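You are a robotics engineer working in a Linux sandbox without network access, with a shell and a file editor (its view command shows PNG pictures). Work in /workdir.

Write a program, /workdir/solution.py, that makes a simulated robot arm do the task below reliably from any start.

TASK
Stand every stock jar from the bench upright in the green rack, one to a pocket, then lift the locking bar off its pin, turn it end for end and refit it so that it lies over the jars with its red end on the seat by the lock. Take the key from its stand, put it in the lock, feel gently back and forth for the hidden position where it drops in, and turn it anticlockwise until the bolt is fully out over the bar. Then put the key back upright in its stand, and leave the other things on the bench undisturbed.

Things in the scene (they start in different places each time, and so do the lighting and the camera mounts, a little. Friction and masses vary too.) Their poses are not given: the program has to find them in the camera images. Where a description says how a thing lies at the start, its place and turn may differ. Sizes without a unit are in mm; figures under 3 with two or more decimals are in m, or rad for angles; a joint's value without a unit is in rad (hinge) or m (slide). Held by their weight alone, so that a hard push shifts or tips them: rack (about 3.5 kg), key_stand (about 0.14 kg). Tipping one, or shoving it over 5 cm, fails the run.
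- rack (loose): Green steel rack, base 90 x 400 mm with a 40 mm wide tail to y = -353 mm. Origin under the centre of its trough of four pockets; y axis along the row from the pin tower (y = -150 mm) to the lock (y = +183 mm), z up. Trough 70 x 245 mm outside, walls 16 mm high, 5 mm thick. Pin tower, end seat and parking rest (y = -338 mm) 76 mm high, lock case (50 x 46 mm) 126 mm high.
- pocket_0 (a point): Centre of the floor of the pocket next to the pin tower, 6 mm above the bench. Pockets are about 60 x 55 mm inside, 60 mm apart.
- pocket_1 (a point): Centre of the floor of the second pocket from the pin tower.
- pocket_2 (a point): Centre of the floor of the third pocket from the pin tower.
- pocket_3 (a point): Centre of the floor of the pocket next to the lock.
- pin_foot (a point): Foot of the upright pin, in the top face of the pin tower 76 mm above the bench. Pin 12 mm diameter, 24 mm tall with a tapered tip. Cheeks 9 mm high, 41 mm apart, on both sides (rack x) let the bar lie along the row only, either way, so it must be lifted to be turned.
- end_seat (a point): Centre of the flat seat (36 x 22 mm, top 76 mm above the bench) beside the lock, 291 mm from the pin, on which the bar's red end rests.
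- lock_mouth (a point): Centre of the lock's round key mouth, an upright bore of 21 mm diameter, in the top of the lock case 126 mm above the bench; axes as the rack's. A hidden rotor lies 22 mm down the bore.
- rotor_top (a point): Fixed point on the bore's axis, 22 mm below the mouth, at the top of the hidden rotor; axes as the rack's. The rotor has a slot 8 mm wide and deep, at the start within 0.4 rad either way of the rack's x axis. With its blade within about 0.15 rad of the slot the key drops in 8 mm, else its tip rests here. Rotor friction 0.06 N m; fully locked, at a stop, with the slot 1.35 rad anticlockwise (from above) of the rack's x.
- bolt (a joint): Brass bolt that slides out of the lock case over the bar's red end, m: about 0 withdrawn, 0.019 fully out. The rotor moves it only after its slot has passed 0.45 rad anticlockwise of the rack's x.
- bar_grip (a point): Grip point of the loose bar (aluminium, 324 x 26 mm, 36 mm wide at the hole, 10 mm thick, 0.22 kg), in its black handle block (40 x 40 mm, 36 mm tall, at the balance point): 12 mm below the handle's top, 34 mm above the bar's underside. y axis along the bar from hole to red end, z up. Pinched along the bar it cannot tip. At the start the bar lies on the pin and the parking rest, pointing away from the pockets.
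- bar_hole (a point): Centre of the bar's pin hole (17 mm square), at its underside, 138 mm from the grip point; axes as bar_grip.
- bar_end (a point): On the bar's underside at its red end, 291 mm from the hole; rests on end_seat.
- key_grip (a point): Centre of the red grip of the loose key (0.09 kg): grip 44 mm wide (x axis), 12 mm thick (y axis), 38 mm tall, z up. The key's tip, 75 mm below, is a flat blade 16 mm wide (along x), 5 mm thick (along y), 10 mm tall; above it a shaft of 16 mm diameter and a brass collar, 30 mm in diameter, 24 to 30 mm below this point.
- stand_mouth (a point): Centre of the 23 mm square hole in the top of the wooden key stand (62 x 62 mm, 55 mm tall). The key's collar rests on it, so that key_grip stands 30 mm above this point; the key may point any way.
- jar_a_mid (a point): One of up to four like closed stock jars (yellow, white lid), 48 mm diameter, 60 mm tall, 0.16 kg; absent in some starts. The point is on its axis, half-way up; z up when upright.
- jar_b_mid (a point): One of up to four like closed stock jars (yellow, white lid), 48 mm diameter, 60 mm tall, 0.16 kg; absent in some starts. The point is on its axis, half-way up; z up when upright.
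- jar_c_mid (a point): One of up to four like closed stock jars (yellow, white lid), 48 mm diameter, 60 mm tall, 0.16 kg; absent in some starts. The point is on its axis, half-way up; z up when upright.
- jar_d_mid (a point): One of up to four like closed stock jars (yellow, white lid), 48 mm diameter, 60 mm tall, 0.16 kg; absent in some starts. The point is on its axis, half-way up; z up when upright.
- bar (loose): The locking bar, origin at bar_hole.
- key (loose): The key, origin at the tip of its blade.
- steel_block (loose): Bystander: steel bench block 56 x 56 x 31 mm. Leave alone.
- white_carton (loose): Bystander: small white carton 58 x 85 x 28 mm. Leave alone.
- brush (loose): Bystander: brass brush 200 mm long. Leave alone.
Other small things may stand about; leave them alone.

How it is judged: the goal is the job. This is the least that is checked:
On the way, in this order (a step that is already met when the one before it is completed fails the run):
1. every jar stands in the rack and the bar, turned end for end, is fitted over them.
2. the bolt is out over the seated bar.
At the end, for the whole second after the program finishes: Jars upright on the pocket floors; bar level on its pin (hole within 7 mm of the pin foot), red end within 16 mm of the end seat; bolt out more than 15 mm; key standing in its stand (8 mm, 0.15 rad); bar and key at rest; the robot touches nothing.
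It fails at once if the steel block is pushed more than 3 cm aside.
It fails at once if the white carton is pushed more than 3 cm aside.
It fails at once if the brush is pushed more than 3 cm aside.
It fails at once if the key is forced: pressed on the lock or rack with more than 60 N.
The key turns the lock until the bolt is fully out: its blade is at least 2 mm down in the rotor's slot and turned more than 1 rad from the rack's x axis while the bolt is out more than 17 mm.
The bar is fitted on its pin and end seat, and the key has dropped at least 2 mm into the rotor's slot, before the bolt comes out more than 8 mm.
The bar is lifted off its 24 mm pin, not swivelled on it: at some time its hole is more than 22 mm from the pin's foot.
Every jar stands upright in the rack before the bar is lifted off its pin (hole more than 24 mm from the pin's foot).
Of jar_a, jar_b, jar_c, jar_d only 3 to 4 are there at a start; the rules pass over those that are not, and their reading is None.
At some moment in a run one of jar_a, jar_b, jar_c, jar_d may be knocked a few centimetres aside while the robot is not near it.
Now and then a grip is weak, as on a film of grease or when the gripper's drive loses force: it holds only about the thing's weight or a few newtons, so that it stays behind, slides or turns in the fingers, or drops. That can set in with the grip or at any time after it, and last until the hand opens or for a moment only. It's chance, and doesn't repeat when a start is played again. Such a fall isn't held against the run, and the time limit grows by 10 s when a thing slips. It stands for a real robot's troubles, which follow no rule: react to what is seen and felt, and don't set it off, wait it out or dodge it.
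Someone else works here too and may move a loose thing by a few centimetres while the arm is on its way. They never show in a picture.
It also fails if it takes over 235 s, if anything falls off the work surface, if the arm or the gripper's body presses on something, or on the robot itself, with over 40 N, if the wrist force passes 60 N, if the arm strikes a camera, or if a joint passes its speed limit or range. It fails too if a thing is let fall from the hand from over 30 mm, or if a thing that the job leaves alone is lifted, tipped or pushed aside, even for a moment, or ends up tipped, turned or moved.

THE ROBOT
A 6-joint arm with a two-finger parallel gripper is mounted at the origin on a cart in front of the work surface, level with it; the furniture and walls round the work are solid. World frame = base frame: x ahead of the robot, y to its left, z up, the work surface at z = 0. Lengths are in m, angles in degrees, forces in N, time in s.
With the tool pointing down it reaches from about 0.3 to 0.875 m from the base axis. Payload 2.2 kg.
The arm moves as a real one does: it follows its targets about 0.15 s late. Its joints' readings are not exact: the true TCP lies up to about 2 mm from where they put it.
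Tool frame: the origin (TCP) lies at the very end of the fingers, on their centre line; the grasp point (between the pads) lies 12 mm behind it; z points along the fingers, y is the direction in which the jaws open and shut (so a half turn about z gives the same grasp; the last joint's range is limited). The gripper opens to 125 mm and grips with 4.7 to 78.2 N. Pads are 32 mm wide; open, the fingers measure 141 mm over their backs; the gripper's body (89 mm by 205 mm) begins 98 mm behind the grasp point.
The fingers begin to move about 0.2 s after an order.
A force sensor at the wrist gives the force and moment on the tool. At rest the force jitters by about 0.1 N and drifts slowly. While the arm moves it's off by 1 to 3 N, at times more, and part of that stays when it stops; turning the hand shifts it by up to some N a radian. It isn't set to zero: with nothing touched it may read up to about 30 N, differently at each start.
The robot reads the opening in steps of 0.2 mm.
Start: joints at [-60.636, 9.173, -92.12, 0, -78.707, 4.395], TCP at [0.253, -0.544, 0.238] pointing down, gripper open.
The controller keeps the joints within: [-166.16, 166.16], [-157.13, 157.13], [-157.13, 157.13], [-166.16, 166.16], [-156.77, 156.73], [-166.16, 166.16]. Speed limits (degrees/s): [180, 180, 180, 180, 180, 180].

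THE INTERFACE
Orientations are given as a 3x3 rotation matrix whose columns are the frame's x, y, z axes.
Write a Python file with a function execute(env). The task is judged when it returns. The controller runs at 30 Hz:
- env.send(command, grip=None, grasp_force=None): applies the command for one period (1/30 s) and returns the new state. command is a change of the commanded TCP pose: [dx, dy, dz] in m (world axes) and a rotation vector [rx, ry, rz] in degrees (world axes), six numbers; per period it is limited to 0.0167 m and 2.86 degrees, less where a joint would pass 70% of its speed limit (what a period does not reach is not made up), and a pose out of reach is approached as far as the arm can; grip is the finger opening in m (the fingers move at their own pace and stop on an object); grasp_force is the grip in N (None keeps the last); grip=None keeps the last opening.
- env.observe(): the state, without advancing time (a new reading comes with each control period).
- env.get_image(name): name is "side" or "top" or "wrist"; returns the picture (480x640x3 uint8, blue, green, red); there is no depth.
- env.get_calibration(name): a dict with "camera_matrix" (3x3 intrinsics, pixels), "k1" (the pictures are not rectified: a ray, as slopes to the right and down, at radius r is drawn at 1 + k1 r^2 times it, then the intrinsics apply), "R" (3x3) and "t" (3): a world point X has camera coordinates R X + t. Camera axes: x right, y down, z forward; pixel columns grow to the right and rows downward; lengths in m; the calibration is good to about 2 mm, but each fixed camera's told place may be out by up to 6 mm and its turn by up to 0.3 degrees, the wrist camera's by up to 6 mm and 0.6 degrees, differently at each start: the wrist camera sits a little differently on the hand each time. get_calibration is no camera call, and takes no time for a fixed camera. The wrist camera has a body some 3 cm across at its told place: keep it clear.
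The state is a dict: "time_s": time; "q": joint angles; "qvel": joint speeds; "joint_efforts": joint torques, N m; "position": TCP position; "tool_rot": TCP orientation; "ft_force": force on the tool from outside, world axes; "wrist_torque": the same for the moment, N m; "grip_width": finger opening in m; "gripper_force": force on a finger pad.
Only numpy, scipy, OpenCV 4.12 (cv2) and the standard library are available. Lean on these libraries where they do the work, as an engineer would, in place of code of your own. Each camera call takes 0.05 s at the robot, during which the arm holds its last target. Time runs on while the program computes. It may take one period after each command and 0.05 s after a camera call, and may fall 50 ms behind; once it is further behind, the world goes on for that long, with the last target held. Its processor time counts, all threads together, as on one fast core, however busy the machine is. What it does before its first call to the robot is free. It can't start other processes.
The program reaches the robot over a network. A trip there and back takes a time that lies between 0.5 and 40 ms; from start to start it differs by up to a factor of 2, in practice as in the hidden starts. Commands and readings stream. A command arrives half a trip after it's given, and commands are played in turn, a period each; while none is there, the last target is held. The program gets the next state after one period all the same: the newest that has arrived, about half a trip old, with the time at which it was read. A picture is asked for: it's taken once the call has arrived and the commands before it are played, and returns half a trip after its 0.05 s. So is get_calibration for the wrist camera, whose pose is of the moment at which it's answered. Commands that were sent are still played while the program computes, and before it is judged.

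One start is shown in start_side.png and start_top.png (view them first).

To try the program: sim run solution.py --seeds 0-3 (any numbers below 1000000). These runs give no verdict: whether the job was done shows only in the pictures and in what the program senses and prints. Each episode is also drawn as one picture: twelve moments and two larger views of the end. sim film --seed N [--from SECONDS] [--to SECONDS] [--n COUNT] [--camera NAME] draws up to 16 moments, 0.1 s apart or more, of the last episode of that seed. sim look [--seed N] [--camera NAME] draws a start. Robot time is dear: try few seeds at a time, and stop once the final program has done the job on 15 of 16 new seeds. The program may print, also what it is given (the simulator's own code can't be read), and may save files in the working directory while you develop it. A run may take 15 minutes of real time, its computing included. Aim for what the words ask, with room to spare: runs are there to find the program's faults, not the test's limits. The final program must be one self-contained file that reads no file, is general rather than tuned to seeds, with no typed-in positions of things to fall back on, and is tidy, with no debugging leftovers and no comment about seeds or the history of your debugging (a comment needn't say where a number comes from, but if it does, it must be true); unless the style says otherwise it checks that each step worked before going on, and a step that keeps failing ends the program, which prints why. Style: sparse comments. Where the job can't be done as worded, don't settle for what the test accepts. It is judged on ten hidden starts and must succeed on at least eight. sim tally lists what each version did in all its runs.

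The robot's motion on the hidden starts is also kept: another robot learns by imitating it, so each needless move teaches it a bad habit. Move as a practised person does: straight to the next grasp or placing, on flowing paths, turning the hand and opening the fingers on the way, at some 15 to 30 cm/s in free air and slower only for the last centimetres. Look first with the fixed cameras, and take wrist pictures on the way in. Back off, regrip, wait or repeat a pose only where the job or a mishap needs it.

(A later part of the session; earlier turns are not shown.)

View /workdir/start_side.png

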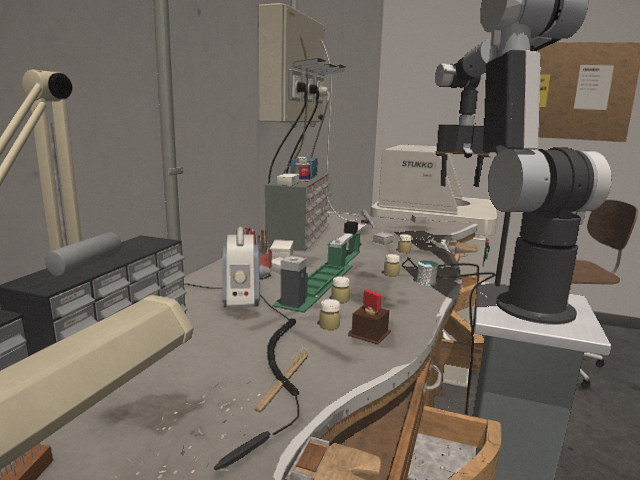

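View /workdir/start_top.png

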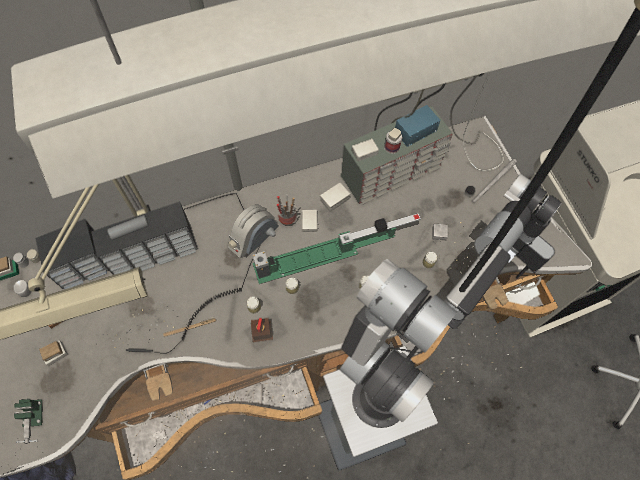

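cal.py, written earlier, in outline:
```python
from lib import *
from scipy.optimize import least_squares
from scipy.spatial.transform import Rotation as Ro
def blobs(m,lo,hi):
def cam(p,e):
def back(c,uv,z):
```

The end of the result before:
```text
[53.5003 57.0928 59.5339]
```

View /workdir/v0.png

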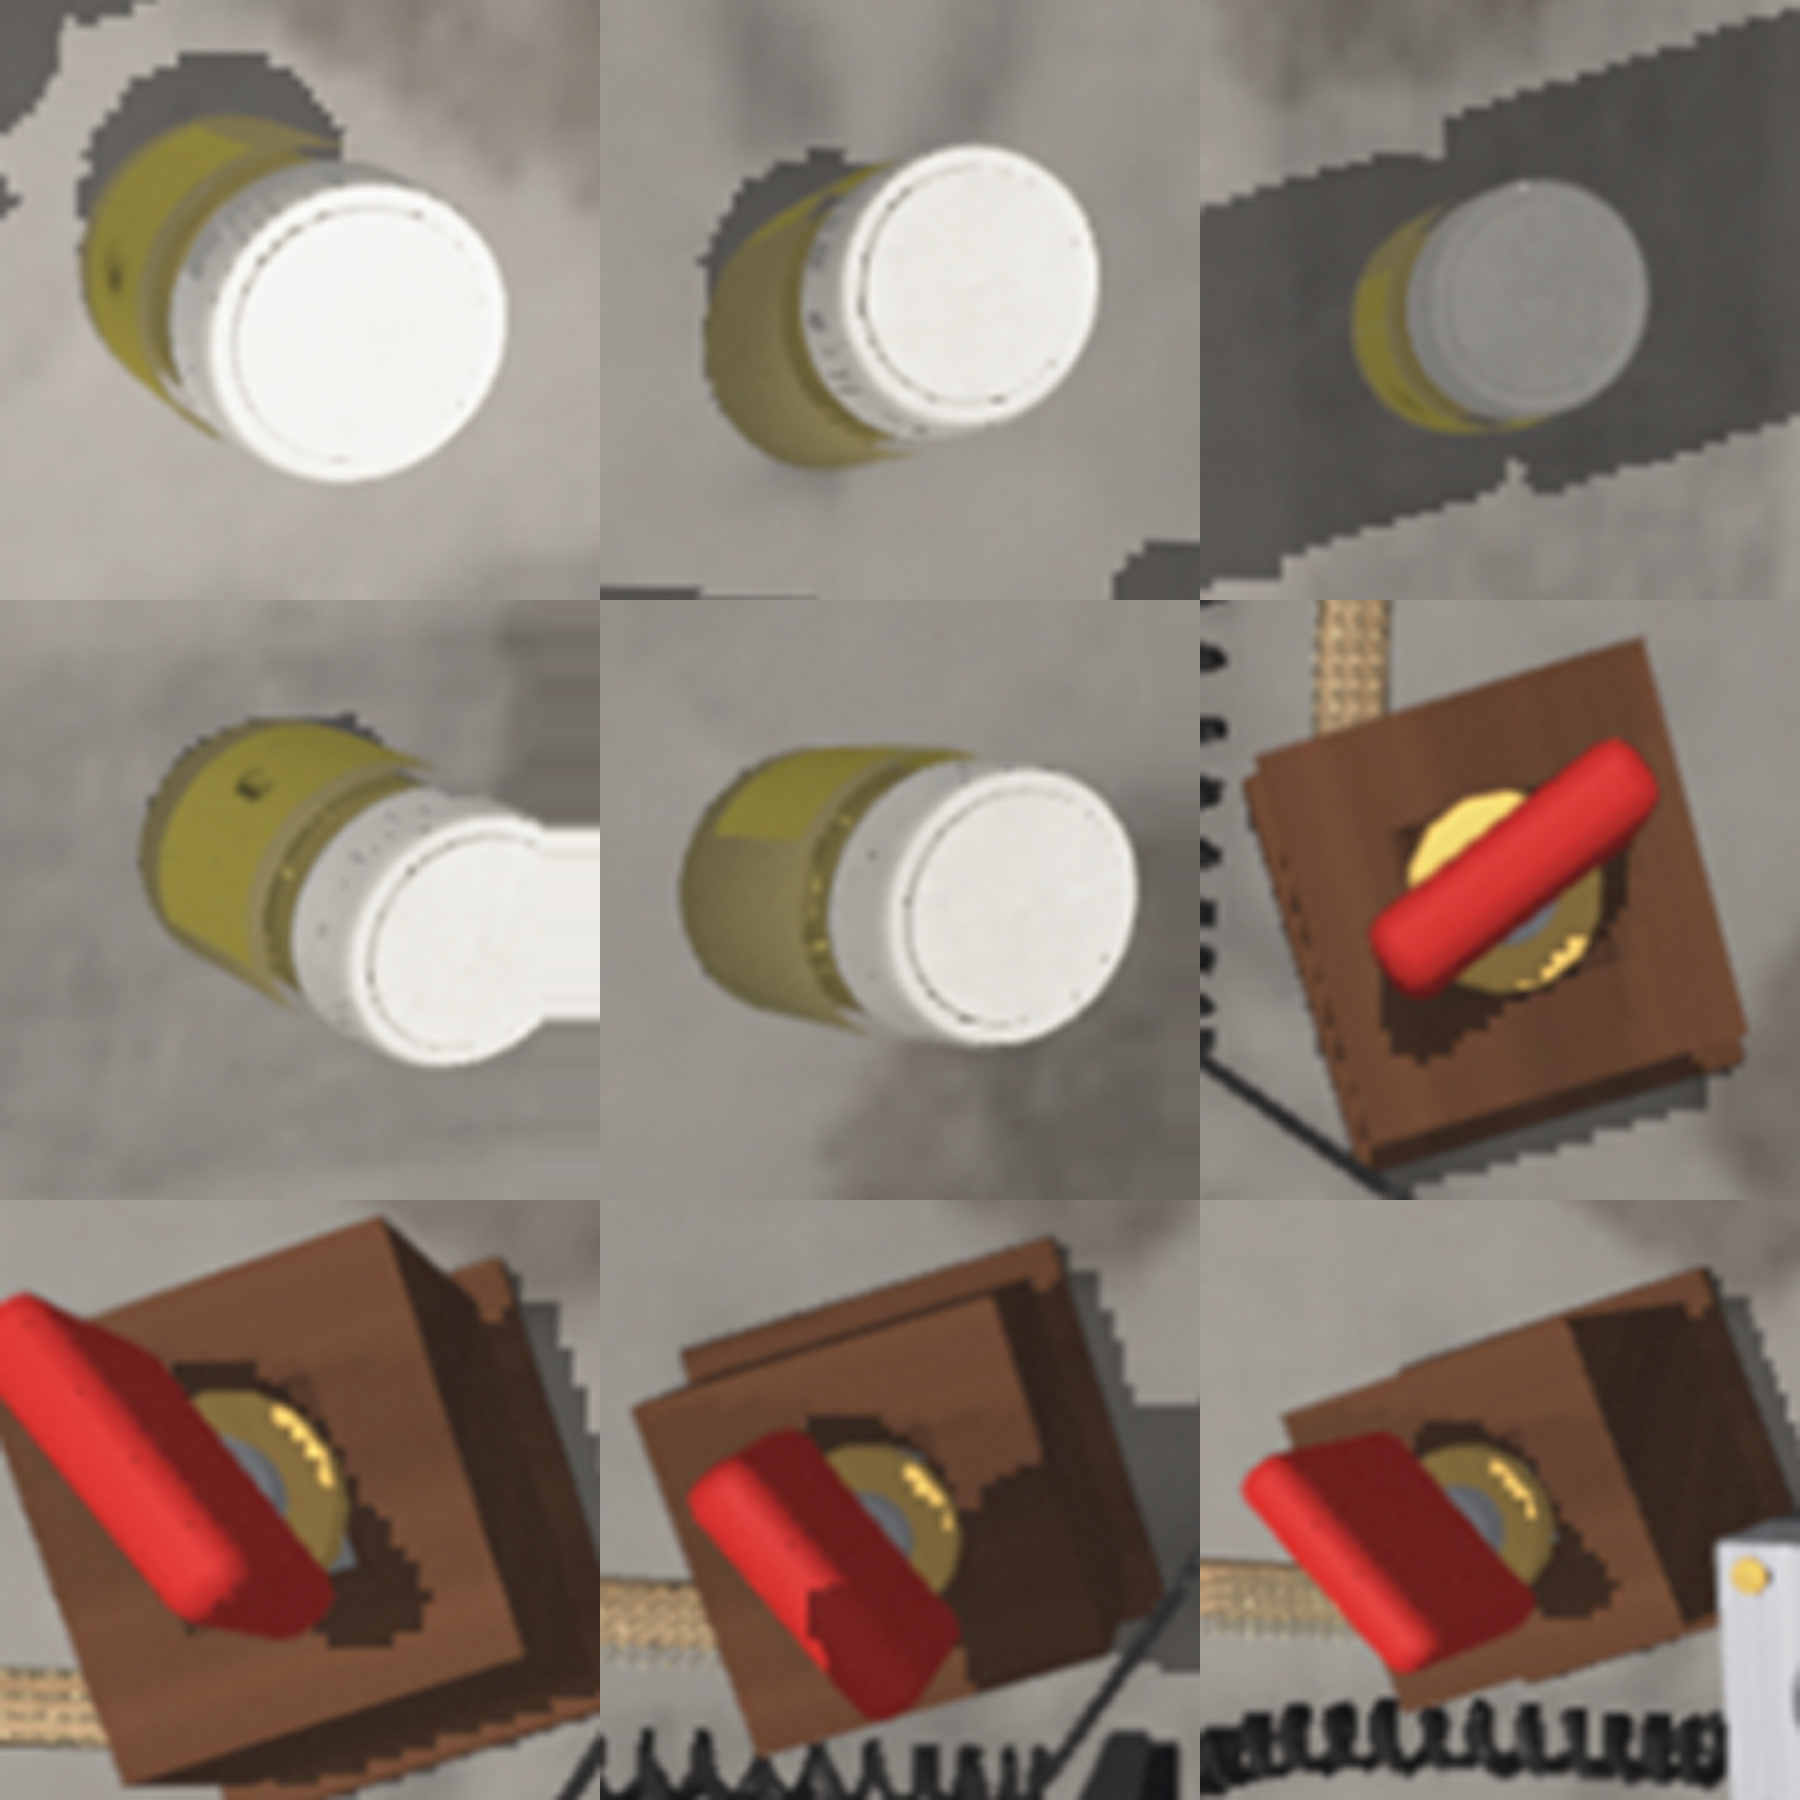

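```bash
cd /workdir; cat > p1_vision.py <<'E'
"""Rack the stock jars, refit the locking bar over them, lock it and put the key back."""
import itertools
import time
from collections import namedtuple

import cv2
import numpy as np
from scipy.optimize import least_squares
from scipy.spatial.transform import Rotation

MM = 1e-3
DEG = np.pi / 180
UP = np.array([0.0, 0.0, 1.0])


class Failure(Exception):
    """A step that cannot be completed."""


# ---------------------------------------------------------------- geometry

def frame(position=(0, 0, 0), rotvec=(0, 0, 0)):
    pose = np.eye(4)
    pose[:3, :3] = Rotation.from_rotvec(rotvec).as_matrix()
    pose[:3, 3] = position
    return pose


def level(position, yaw=0.0):
    return frame(position, yaw * UP)


def apply(pose, points):
    return np.asarray(points) @ pose[:3, :3].T + pose[:3, 3]


def inverse(pose):
    return np.linalg.inv(pose)


def origin(pose):
    return pose[:3, 3].copy()


def heading(pose):
    return np.arctan2(pose[1, 0], pose[0, 0])


def lean(pose):
    return np.arccos(np.clip(pose[2, 2], -1, 1))


def apart(a, b):
    return np.hypot(a[0] - b[0], a[1] - b[1])


def wrap(angle, period=2 * np.pi):
    return (angle + period / 2) % period - period / 2


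def box(x, y, z, radius=0.0):
    """Corner points in m of a box given by its ranges in mm, with rounded edges if asked."""
    corners = np.array(list(itertools.product(*[(lo + radius, hi - radius) for lo, hi in (x, y, z)])))
    if radius:
        rays = np.array([r for r in itertools.product((0, 1), repeat=3) if any(r)], float)
        rays *= radius / np.linalg.norm(rays, axis=1, keepdims=True)
        corners = np.vstack([c + rays * np.sign(c - corners.mean(0)) for c in corners])
    return corners * MM


def rings(*sections, at=(0, 0), sides=24):
    """Points in m on the circles (radius, height) in mm of a turned shape."""
    a = np.linspace(0, 2 * np.pi, sides, endpoint=False)
    return np.vstack([np.c_[at[0] + r * np.cos(a), at[1] + r * np.sin(a), np.full(sides, z)]
                      for r, z in sections]) * MM


# ---------------------------------------------------------------- models

# A model is a list of convex parts, each of which may hide the ones before it.
Part = namedtuple("Part", "colour points")

JAR = [Part("yellow", rings((22, -30), (24, -28), (24, 11), (22, 13))),
       Part("pale", rings((22.5, 17), (22.5, 28.5), (21.5, 30)))]
RACK = [Part("green", box((-45, 45), (-188, 212), (0, 6))),
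        Part("green", box((-20, 20), (-353, -188), (0, 6))),
        *[Part("plain", rings((3.7, 6), (3.7, 8.5), at=(x, -179), sides=12)) for x in (-37, 37)],
        Part(None, box((-35, 35), (-122.5, 122.5), (6, 16))),
        Part(None, box((-16, 16), (-348, -328), (6, 76))),
        Part(None, box((-24, 24), (-173, -128), (6, 85))),
        Part(None, box((-18, 18), (130, 152), (6, 76))),
        Part("plain", box((-16, 16), (132, 150), (76, 76))),
        Part(None, box((-25, 25), (160, 206), (6, 126))),
        Part("pale", box((-25, 25), (160, 206), (126, 126))),
        *[Part("brass", rings((2.9, 126), (2.9, 127), at=(x, y), sides=12))
          for x in (-20, 20) for y in (165, 201)]]
BAR = [Part(None, box((-18, 18), (-21, 21), (0, 10))),
       Part(None, box((-13, 13), (21, 303), (0, 10))),
       Part("pale", box((-18, 18), (-21, 21), (10, 10))),
       Part("pale", box((-13, 13), (21, 303), (10, 10))),
       Part("red", box((-9, 9), (279, 299), (10.5, 10.5))),
       Part("dark", box((-20, 20), (118, 158), (10, 46), radius=4))]
KEY = [Part(None, rings((8, 0), (8, 56), sides=12)),
       Part(None, rings((15, 45), (15, 51))),
       Part("red", box((-22, 22), (-6, 6), (56, 94), radius=4))]
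STAND = [Part("brown", box((-35, 35), (-35, 35), (0, 5))),
         Part("brown", box((-31, 31), (-31, 31), (5, 55)))]


def hand_model(opening, F=(16, 0, 3.5, 17, 8, 26, 55, 21, 110)):
    """The gripper in the tool frame, as the wrist camera sees it."""
    half = opening / MM / 2
    parts = []
    for side in (1, -1):
        pad = box((-F[0], F[0]), (half, half + F[2]), (-F[6], F[1]))
        finger = np.vstack([box((-F[3], F[3]), (half + F[2], half + F[4]), (F[1], F[1])),
                            box((-F[3], F[3]), (half + F[2], half + F[5]), (-80, -80))])
        slide = box((-18, 18), (half + F[2], half + 60), (-110, -88))
        parts += [Part(c, p * (1, side, 1)) for c, p in (("dark", pad), ("dark", finger), (None, slide))]
    return parts + [Part("dark", box((F[7] - 1, F[7]), (-100, 100), (-F[8] - 60, -F[8])))]


# ---------------------------------------------------------------- vision

def likeness(colour, bgr):
    """How much pixels look like a colour: 0 to 1, or on a log scale for 'pale' and 'dark'."""
    b, g, r = bgr[..., 0], bgr[..., 1], bgr[..., 2]
    total = b + g + r + 20
    if colour in ("pale", "dark"):
        return np.log(total) * (2.0 if colour == "pale" else -1.5)
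    if colour == "plain":
        return 1 - likeness("green", bgr)
    value = {"green": lambda: (np.minimum(g - r, 2.5 * (g - b)) / total - 0.03) / 0.08,
             "red": lambda: ((r - g) / total - 0.22) / 0.16,
             "yellow": lambda: ((g - b - 1.5 * np.maximum(r - g, 2 * (g - r))) / total - 0.025) / 0.07,
             "brass": lambda: ((r - b) / total - 0.06) / 0.12,
             "brown": lambda: np.minimum((r - g) / total - 0.04, 0.36 - (r - g) / total) / 0.06}[colour]()
    return np.clip(value, 0, 1)


class View:
    """A picture with its camera: pose is camera to world, hand the tool's pose for wrist pictures."""

    def __init__(self, image, calibration, pose, hand=None):
        self.image = image.astype(np.float32)
        self.matrix = np.array(calibration["camera_matrix"])
        self.k1 = calibration["k1"]
        self.focal = self.matrix[0, 0]
        self.size = np.array(image.shape[1::-1])
        self.pose, self.to_camera, self.hand = pose, inverse(pose), hand
        self.covers = []

    def slopes(self, points):
        p = apply(self.to_camera, points)
        return p[..., :2] / np.maximum(p[..., 2:], 0.01)

    def pixels(self, slopes):
        r2 = np.minimum((slopes ** 2).sum(-1, keepdims=True), 1.5)
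        return slopes * (1 + self.k1 * r2) * self.focal + self.matrix[:2, 2]

    def project(self, points):
        return self.pixels(self.slopes(points))

    def on_plane(self, pixel, height):
        slope = cv2.undistortPoints(np.float64([[pixel]]), self.matrix, np.array([self.k1, 0, 0, 0]))
        ray = self.pose[:3, :3] @ np.append(slope, 1)
        return origin(self.pose) + ray * (height - self.pose[2, 3]) / ray[2]

    def hull(self, points):
        slopes = self.slopes(points)
        order = cv2.convexHull(slopes.astype(np.float32), returnPoints=False).ravel()
        return order, slopes[order]

    def cover(self, model, pose):
        """Note that a thing stands in front of whatever is sought next."""
        self.covers += [self.hull(apply(pose, part.points))[1] for part in model]

    def shows(self, points, covers=(), margin=2.0):
        slopes = self.slopes(points)
        pixels = self.pixels(slopes)
        clear = np.all((pixels > 4) & (pixels < self.size - 5), axis=1)
        for hull in (*self.covers, *covers):
            edge = np.roll(hull, -1, axis=0) - hull
            outward = edge[:, ::-1] * (1, -1) / (np.linalg.norm(edge, axis=1, keepdims=True) + 1e-12)
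            clear &= (slopes @ outward.T - (hull * outward).sum(1)).max(1) > margin / self.focal
        return clear

    def sample(self, pixels):
        return cv2.remap(self.image, pixels.astype(np.float32), None, cv2.INTER_LINEAR,
                         borderMode=cv2.BORDER_REPLICATE)


def outline(view, model, pose):
    """Yield (colour, model points, outward picture normals) along each part's visible outline."""
    hulls = [view.hull(apply(pose, part.points)) for part in model]
    for i, (part, (order, hull)) in enumerate(zip(model, hulls)):
        if part.colour is None:
            continue
        corners = part.points[np.append(order, order[0])]
        length = np.linalg.norm(np.roll(hull, -1, axis=0) - hull, axis=1) * view.focal + 1e-9
        run = np.append(0, np.cumsum(length))
        along = np.arange(0.5, run[-1], np.clip(run[-1] / 60, 2.5, 7))
        edge = np.searchsorted(run, along) - 1
        direction = corners[edge + 1] - corners[edge]
        points = corners[edge] + direction * ((along - run[edge]) / length[edge])[:, None]
        seen = view.shows(apply(pose, points), [h for _, h in hulls[i + 1:]])
        for other, (_, h) in zip(model[:i], hulls):
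            if other.colour == part.colour:
                seen &= view.shows(apply(pose, points), [h])
        points, direction = points[seen], direction[seen]
        if len(points):
            tangent = view.project(apply(pose, points + 0.01 * direction)) - view.project(apply(pose, points))
            yield part.colour, points, tangent[:, ::-1] * (1, -1) / np.linalg.norm(tangent, axis=1, keepdims=True)


def match_edges(view, model, pose, reach):
    """Seek each outline point's edge along its normal: (points, normals, edge pixels, number sought)."""
    steps = np.arange(-reach - 2, reach + 3)
    found, sought = [(np.empty((0, 3)), np.empty((0, 2)), np.empty((0, 2)))], 0
    for colour, points, normals in outline(view, model, pose):
        pixels = view.project(apply(pose, points))
        profile = view.sample(pixels[:, None] + steps[:, None] * normals[:, None])
        like = likeness(colour, profile)
        drop = (like[:, :-4] + like[:, 1:-3] - like[:, 3:-1] - like[:, 4:]) / 2
        best = np.argmax(drop / (1 + (steps[2:-2] / (1.5 * reach)) ** 2), axis=1)
        rows = np.arange(len(points))
        window = profile[rows[:, None], best[:, None] + np.arange(5)]
        contrast = window[:, :1] - window[:, 4:]
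        inside = ((window - window[:, 4:]) * contrast).sum(-1) / ((contrast ** 2).sum(-1) + 1e-6)
        offset = steps[best] + np.clip(inside, 0, 1).sum(1) - 0.5
        good = drop[rows, best] > 0.35
        found.append((points[good], normals[good], (pixels + offset[:, None] * normals)[good]))
        sought += len(points)
    return (*[np.vstack(column) for column in zip(*found)], sought)


# Expected errors (x, y, z in m and turns about them in rad) of a pose that is to be refined.
ON_BENCH = np.array([0.01, 0.01, 0, 0, 0, 0.1])
STANDING = np.array([0.01, 0.01, 0, 0, 0, 0])
Fit = namedtuple("Fit", "pose support edges")


def fit(view, model, pose, spread, reaches=(8, 4, 3), pivot=(0, 0, 0), axes=np.eye(3)):
    """Refine a pose on the picture's edges, moving it along axes and turning it about a model point."""
    free = spread > 0
    centre = apply(pose, pivot)

    def moved(x):
        step = np.zeros(6)
        step[free] = x * spread[free]
        return frame(centre + axes @ step[:3], axes @ step[3:]) @ shifted

    shifted = frame(-centre) @ pose
    x = np.zeros(free.sum())
    for reach in reaches:
        points, normals, edges, sought = match_edges(view, model, moved(x), reach)
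        if len(points) < 8:
            return Fit(pose, 0.0, 0)

        def misses(x):
            return ((view.project(apply(moved(x), points)) - edges) * normals).sum(1)

        x = least_squares(lambda x: np.append(misses(x), 0.7 * x), x, loss="cauchy", f_scale=reach / 5,
                          x_scale="jac", ftol=1e-3, max_nfev=10).x
    close = int((np.abs(misses(x)) < 1.2).sum())
    return Fit(moved(x), close / sought, close)


def snap(view, model, pose, colour, span, anchor=(0, 0, 0)):
    """Slide a pose over the bench to where the picture has its patch of colour: (pose, likeness 0 to 1)."""
    point = apply(pose, anchor)
    scale = view.focal / np.linalg.norm(point - origin(view.pose))
    shrink = max(1.0, scale * 2 * MM)
    reach, rim = int(span * scale / shrink) + 1, max(2, int(6 * MM * scale / shrink))
    shapes = [(part.colour, view.project(apply(pose, part.points)) / shrink) for part in model]
    own = np.vstack([s for c, s in shapes if c == colour])
    low = np.floor(np.maximum(own.min(0) - rim, -reach)).astype(int)
    high = np.ceil(np.minimum(own.max(0) + rim, view.size / shrink + reach)).astype(int)
    if np.any(high - low < 3):
        return pose, 0.0
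    patch = np.zeros((high - low)[::-1], np.float32)
    for c, shape in shapes:
        if c is not None:
            hull = cv2.convexHull(np.int32((shape - low) * 16))
            cv2.fillConvexPoly(patch, hull, float(c == colour), shift=4)
    if patch.sum() < 6:
        return pose, 0.0
    template = 2 * patch - cv2.dilate(patch, np.ones((2 * rim + 1,) * 2))
    grid = np.stack(np.meshgrid(*[np.arange(a - reach, b + reach) for a, b in zip(low, high)]), -1) * shrink
    like = likeness(colour, view.sample(grid)) * np.all((grid >= 0) & (grid < view.size), axis=-1)
    _, score, _, peak = cv2.minMaxLoc(cv2.matchTemplate(np.float32(like), template, cv2.TM_CCORR))
    target = view.on_plane(view.project(point) + (np.array(peak) - reach) * shrink, point[2])
    return frame(target - point) @ pose, score / patch.sum()


def blobs(view, colour, height, area):
    """Bench points at a given height of the patches of a colour whose size in m^2 lies within area."""
    mask = np.uint8(likeness(colour, view.image) > 0.5)
    _, _, stats, centres = cv2.connectedComponentsWithStats(mask)
    points = []
    for pixels, centre in zip(stats[1:, cv2.CC_STAT_AREA], centres[1:]):
        if pixels >= 6:
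            point = view.on_plane(centre, height)
            depth = apply(view.to_camera, point)[2]
            if depth > 0 and area[0] < pixels * (depth / view.focal) ** 2 < area[1] and within_reach(point):
                points.append(point)
    return points


def within_reach(point):
    return point[0] > 0.2 and 0.28 < np.hypot(point[0], point[1]) < 0.875
E
cat > vt.py <<'E'
from p1_vision import *
import pickle,glob
np.set_printoptions(precision=4,suppress=True,linewidth=200)
def campose(c):
    T=np.eye(4); T[:3,:3]=c['R']; T[:3,3]=c['t']; return inverse(T)
def toolpose(s):
    T=np.eye(4); T[:3,:3]=s['tool_rot']; T[:3,3]=s['position']; return T
def draw(im,view,model,pose,k=1,col=(255,0,255)):
    for c,p,n in outline(view,model,pose):
        for u in view.project(apply(pose,p)): cv2.circle(im,tuple(int(v) for v in ((u+.5)*k-.5)*8),6,col,-1,shift=3)
def big(im,k): return cv2.resize(np.uint8(im),None,fx=k,fy=k,interpolation=cv2.INTER_CUBIC)
E
cat > t1.py <<'E'
from vt import *
import cal, meas
pics=cal.pics
rack=np.eye(4); rack[:3,:3]=meas.Rr; rack[:3,3]=meas.O
out=[]
for i in (2,3,5,6,8,10,12,13,14,15,16):
    p=pics[i]; H=toolpose(p['s2']); v=View(p['im'],p['c'],campose(cal.cam(p,cal.e)),H); im=big(p['im'],1.5)
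    hm=hand_model(p['s2']['grip_width']); draw(im,v,hm,H,1.5,(0,255,255)); v.cover(hm,H)
    t=time.process_time(); bar=fit(v,BAR,rack@level((0,-.15,.076),np.pi),ON_BENCH,pivot=(0,.138,0)); draw(im,v,BAR,bar.pose,1.5); v.cover(BAR,bar.pose)
    t=time.process_time(); f=fit(v,RACK,frame((.002,.002,0))@rack,ON_BENCH); t=time.process_time()-t
    draw(im,v,RACK,f.pose,1.5)
    print(i,'rack',origin(inverse(rack)@f.pose)*1000,round((heading(f.pose)-heading(rack))/DEG,2),round(f.support,2),f.edges,round(t,3),'bar',origin(inverse(rack)@bar.pose)*1000,round(bar.support,2))
    for b in blobs(v,'yellow',.025,(1e-4,6e-3)):
        t=time.process_time();q,s=snap(v,JAR,level((*b[:2],.03)),'yellow',.03); q,s=snap(v,JAR,q,'yellow',.01); f=fit(v,JAR,q,STANDING); print('   jar',round(s,2),origin(q),origin(f.pose),round(f.support,2),f.edges,round(time.process_time()-t,3)); draw(im,v,JAR,f.pose,1.5)
    if i in (8,10,12,16):
        k,s=max((snap(v,KEY,level((.6,.34,.01),y),'red',.04,(0,0,.075)) for y in np.arange(0,180,15)*DEG),key=lambda a:a[1]); f=fit(v,KEY,k,ON_BENCH); print('   key',s,origin(f.pose),heading(f.pose)/DEG,f[1:]); draw(im,v,KEY,f.pose,1.5); v.cover(KEY,f.pose)
        k,s=max((snap(v,STAND,level((.6,.34,0),y),'brown',.04,(0,0,.03)) for y in np.arange(0,90,15)*DEG),key=lambda a:a[1]); f=fit(v,STAND,k,ON_BENCH); print('   stand',s,origin(f.pose),heading(f.pose)/DEG,f[1:]); draw(im,v,STAND,f.pose,1.5)
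    out.append(im)
cv2.imwrite('v0.png',np.vstack([np.hstack([out[1],out[3]]),np.hstack([out[5],out[10]])]))
E
python3 t1.py
```

View /workdir/v0.png

```text
-2.753965497305526 -2.70571679628978
[[  20.1768  201.1073  127.0099]
 [  19.9752  164.9616  127.0375]
 [ -20.0797  201.0044  126.9406]
 [ -20.0723  164.9267  127.0108]
 [  38.4173  114.7351    8.4664]
 [ -37.9234  114.777     8.4026]
 [  37.1871 -178.6449    8.7279]
 [ -37.1871 -178.4481    7.3125]
 [  -0.0655 -438.9758   87.4225]]
2 rack [-0.3128  0.1841  0.    ] 0.17 0.97 57 0.044 bar [   0.0098 -150.4681   76.    ] 0.93
   jar 0.5 [0.4674 0.0081 0.03  ] [0.4674 0.0081 0.03  ] 0.0 0 0.007
3 rack [0.3084 0.5712 0.    ] -0.04 0.96 70 0.046 bar [   0.0371 -150.4513   76.    ] 0.94
   jar 0.5 [ 0.4358 -0.2669  0.03  ] [ 0.4374 -0.2673  0.03  ] 0.8 74 0.017
   jar 0.37 [0.4672 0.0088 0.03  ] [0.4668 0.0066 0.03  ] 0.93 13 0.016
5 rack [0.4426 0.0773 0.    ] -0.01 1.0 129 0.047 bar [  -0.032  -147.6293   76.    ] 0.98
   jar 0.62 [0.467  0.0066 0.03  ] [0.4676 0.0063 0.03  ] 0.97 85 0.018
   jar 0.62 [0.4748 0.1884 0.03  ] [0.4741 0.1875 0.03  ] 0.87 41 0.018
6 rack [0.1654 1.2509 0.    ] 0.0 0.83 103 0.052 bar [   0. -150.   76.] 0.0
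   jar 0.58 [0.4658 0.0065 0.03  ] [0.4667 0.0064 0.03  ] 0.77 24 0.016
   jar 0.69 [0.4725 0.1886 0.03  ] [0.4747 0.187  0.03  ] 0.66 61 0.017
8 rack [0.1434 0.0416 0.    ] 0.12 0.85 170 0.051 bar [   0. -150.   76.] 0.0
   jar 0.71 [0.4734 0.1858 0.03  ] [0.4722 0.1861 0.03  ] 1.0 10 0.016
   jar 0.75 [0.4656 0.0049 0.03  ] [0.4668 0.0061 0.03  ] 0.82 31 0.014
   key 0.8382038 [0.6145 0.3608 0.01  ] 37.0887382345405 (1.0, 60)
   stand 0.68087053 [ 0.6159  0.3603 -0.    ] 13.957281162625858 (0.5081967213114754, 31)
10 rack [ 0.2697 -0.0669  0.    ] 0.02 0.83 230 0.056 bar [   0. -150.   76.] 0.0
   jar 0.67 [0.4746 0.1859 0.03  ] [0.4748 0.1872 0.03  ] 0.74 49 0.019
   jar 0.74 [0.4676 0.0056 0.03  ] [0.4675 0.0062 0.03  ] 0.8 63 0.016
   key 0.8078992 [0.6149 0.3606 0.01  ] 37.37745732247585 (1.0, 60)
   stand 0.69073534 [0.6146 0.3598 0.    ] 18.554427405122038 (0.4576271186440678, 27)
12 rack [0.1136 0.1483 0.    ] 0.01 0.97 224 0.051 bar [  -0.0427 -150.9751   76.    ] 1.0
   jar 0.7 [0.4734 0.188  0.03  ] [0.4747 0.1869 0.03  ] 0.68 50 0.017
   jar 0.12 [ 0.452 -0.245  0.03 ] [ 0.452 -0.245  0.03 ] 0.0 0 0.004
   key 0.8746575 [0.6149 0.3603 0.01  ] 37.136062324455544 (1.0, 60)
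   stand 0.6771092 [0.6157 0.3594 0.    ] 17.893295811509045 (0.6111111111111112, 22)
13 rack [0.1384 0.1659 0.    ] -0.13 0.94 137 0.049 bar [   2.7597 -151.6026   76.    ] 0.8
   jar 0.38 [0.4789 0.1896 0.03  ] [0.4789 0.1896 0.03  ] 0.0 0 0.005
   jar 0.63 [0.4656 0.0065 0.03  ] [0.4651 0.0051 0.03  ] 0.9 9 0.013
14 rack [0.4371 0.6692 0.    ] -0.2 0.99 108 0.043 bar [   0.0792 -150.2393   76.    ] 0.9
   jar 0.41 [0.4798 0.1813 0.03  ] [0.4798 0.1813 0.03  ] 0.0 0 0.011
   jar 0.29 [0.4748 0.009  0.03  ] [0.4748 0.009  0.03  ] 0.0 0 0.004
15 rack [0.271  0.0451 0.    ] 0.05 0.81 142 0.045 bar [   0. -150.   76.] 0.0
   jar 0.66 [0.4728 0.1874 0.03  ] [0.4749 0.1869 0.03  ] 0.78 70 0.016
   jar 0.71 [0.4657 0.0039 0.03  ] [0.4676 0.0065 0.03  ] 0.73 30 0.016
16 rack [ 0.1083 -0.001   0.    ] 0.06 0.91 133 0.051 bar [   0. -150.   76.] 0.0
   jar 0.66 [0.4724 0.1848 0.03  ] [0.4749 0.1871 0.03  ] 0.78 40 0.014
   key 0.7600244 [0.6147 0.3609 0.01  ] 37.31423289890362 (1.0, 60)
   stand 0.6957667 [ 0.6148  0.3608 -0.    ] 16.57551916735748 (0.6, 33)
```

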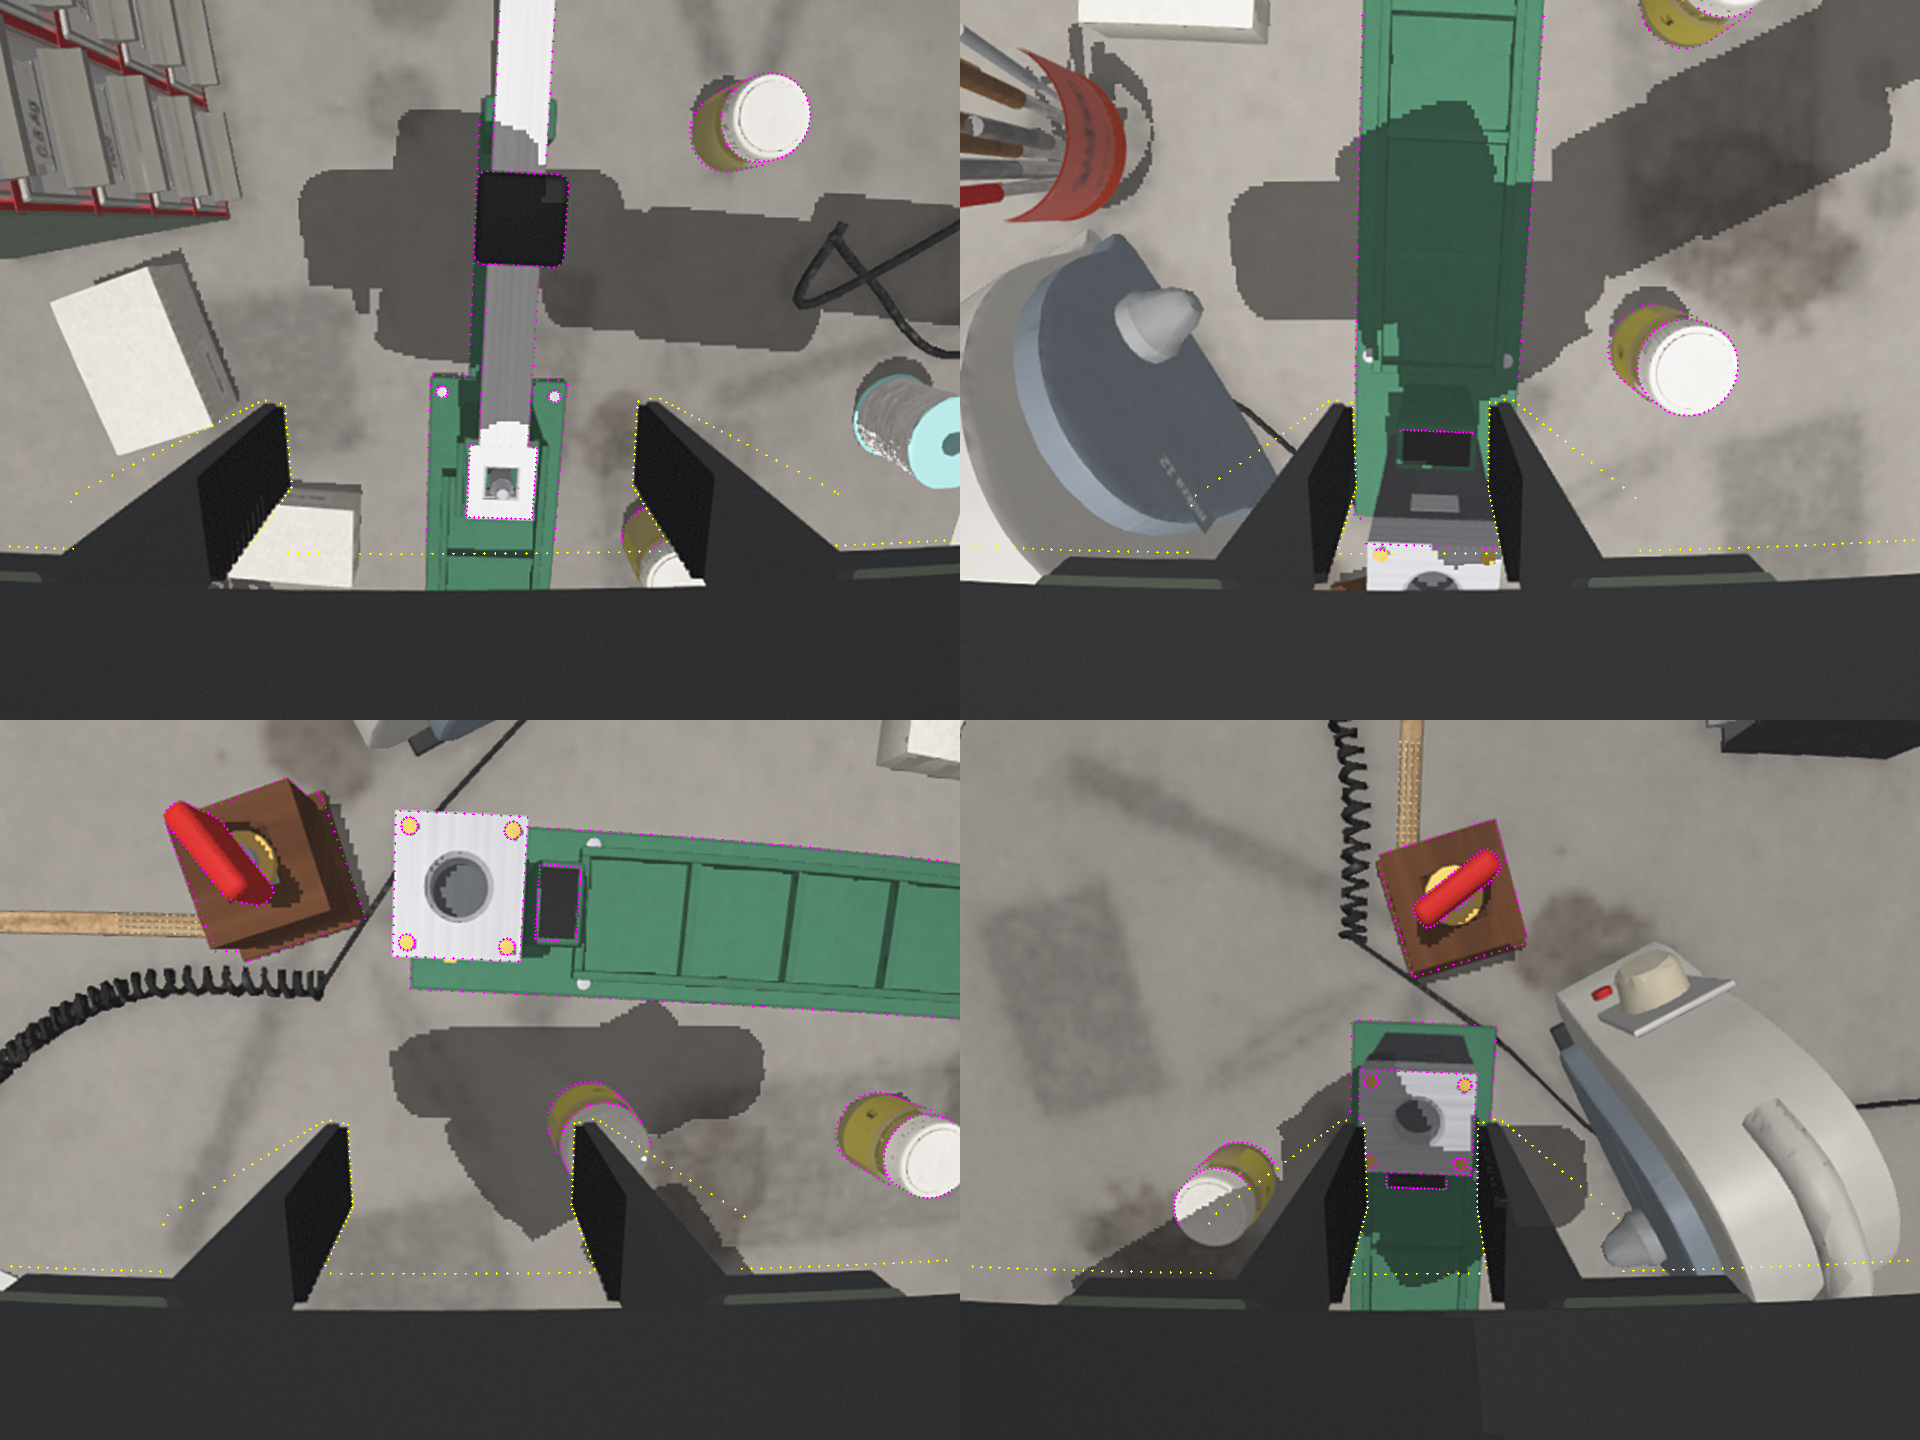

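```bash
cd /workdir; cat > shapefit.py <<'E'
from vt import *
def edgepix(view,model,pose,reach):
    pts,n,ed,_=match_edges(view,model,pose,reach)
    px=view.project(apply(pose,pts)); D=np.array([np.abs(hd(view,p,pose,px)) if p.colour else np.full(len(px),99) for p in model])
    return [ed[D.argmin(0)==i] for i in range(len(model))]
def und(view,px): return cv2.undistortPoints(np.float64(px).reshape(-1,1,2),view.matrix,np.array([view.k1,0,0,0])).reshape(-1,2)
def hd(view,part,pose,px):
    if len(px)==0: return np.zeros(0)
    hull=view.hull(apply(pose,part.points))[1]; s=und(view,px)
    edge=np.roll(hull,-1,0)-hull; o=edge[:,::-1]*(1,-1)/(np.linalg.norm(edge,axis=1,keepdims=True)+1e-12)
    return (s@o.T-(hull*o).sum(1)).max(1)*view.focal
def solve(build,x,sig,reaches=(10,5,3,2)):
    x0=np.array(x,float); x=x0.copy()
    for reach in reaches:
        E=[edgepix(v,m,p,reach) for v,m,p in build(x)]
        def res(x): return np.concatenate([hd(v,part,p,e) for (v,m,p),es in zip(build(x),E) for part,e in zip(m,es)]+[(x-x0)/sig*.5])
        r=least_squares(res,x,loss='cauchy',f_scale=reach/5,x_scale='jac',max_nfev=15); x=r.x
        print(reach,len(r.fun),np.median(np.abs(r.fun)))
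    return x
E
cat > t2.py <<'E'
from shapefit import *
import cal
pics=cal.pics
def V(i):
    p=pics[i]; H=toolpose(p['s2']); return View(p['im'],p['c'],campose(cal.cam(p,cal.e)),H)
vs={i:V(i) for i in range(len(pics))}
def hand(opening,F):
    half=opening/MM/2; parts=[]
    for side in (1,-1):
        pad=box((-F[0],F[1]),(half+F[9],half+3.5),(-45,F[2]))
        finger=np.vstack([box((-14,F[3]),(half+3.5,half+F[4]),(F[2],F[2])),box((-14,F[3]),(half+3.5,half+F[5]),(-80,-80))])
        slide=box((-18,F[6]),(half+3.5,half+50),(-110,-78))
        parts+=[Part(c,p*(1,side,1)) for c,p in (("dark",pad),("dark",finger),(None,slide))]
    return parts+[Part("dark",box((F[7]-1,F[7]),(-100,100),(-F[8]-40,-F[8])))]
idx=[0,2,3,7,8,9,10,12,13,14]
if __name__=='__main__':
  F=solve(lambda F:[(vs[i],hand(pics[i]['s2']['grip_width'],F),vs[i].hand) for i in idx],[15,15,0,16,7,9,18,15,110,0],np.array([2,2,2,2,2,5,.1,5,.1,1]),(14,8,4,2,2)); print(F)
  out=[]
  for i in (0,9):
    im=big(pics[i]['im'],3); draw(im,vs[i],hand(pics[i]['s2']['grip_width'],F),vs[i].hand,3); out.append(im[700:1300])
  cv2.imwrite('v0.png',np.vstack(out))
  def stand(x): return [Part("brown",box((-x[0],x[0]),(-x[0],x[0]),(0,x[1]))),Part("brown",box((-x[2],x[2]),(-x[2],x[2]),(x[1],x[3])))]
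  kv=[V(i) for i in (8,10,12,16,7)]
  for v in kv: v.cover(KEY,level((.6148,.3606,.01),37.2*DEG))
  print(solve(lambda x:[(v,stand(x),level((x[4]*MM,x[5]*MM,0),x[6]*DEG)) for v in kv],[35,5,31,55,614.8,360.6,17],np.array([3,3,3,1,3,3,3])))
  def jar(x): return [Part("yellow",rings((x[0]-2,-30),(x[0],-28),(x[0],x[1]),(x[0]-2,x[1]+2))),Part("pale",rings((x[2],x[3]),(x[2],x[4]-1.5),(x[2]-1,x[4])))]
  jv=[(3,0),(5,1),(10,1),(15,1),(6,2),(7,2),(9,2),(12,2),(15,2)]
  print(solve(lambda x:[(vs[i],jar(x),level((x[5+2*j]*MM,x[6+2*j]*MM,.03))) for i,j in jv],[24,11,22.5,17,30,437.4,-267.3,467.5,6.3,474.8,187],np.full(11,3),(4,3,2)))
E
python3 t2.py
```

View /workdir/v0.png

```text
14 1722 0.2217859562386962
8 1712 0.1682288234034544
4 1634 0.1364805808727978
2 1623 0.12597320006300328
2 1623 0.1251045989126781
[ 14.731   15.0933  -1.5796  15.9209   7.2473  11.1131  18.      13.799  110.      -0.1131]
10 246 0.1620171326615527
5 242 0.17629945330426516
3 244 0.16267166140285363
2 244 0.15124684032634306
[ 36.8684   3.8782  30.9743  55.7081 614.8617 360.8099  16.4172]
4 764 0.31573753503817403
3 755 0.29649648065400347
2 745 0.2845063417518344
[  23.5095   11.9156   21.8907   14.4849   30.4465  437.0462 -267.2672  467.2999    5.9817  474.4963  187.0535]
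```

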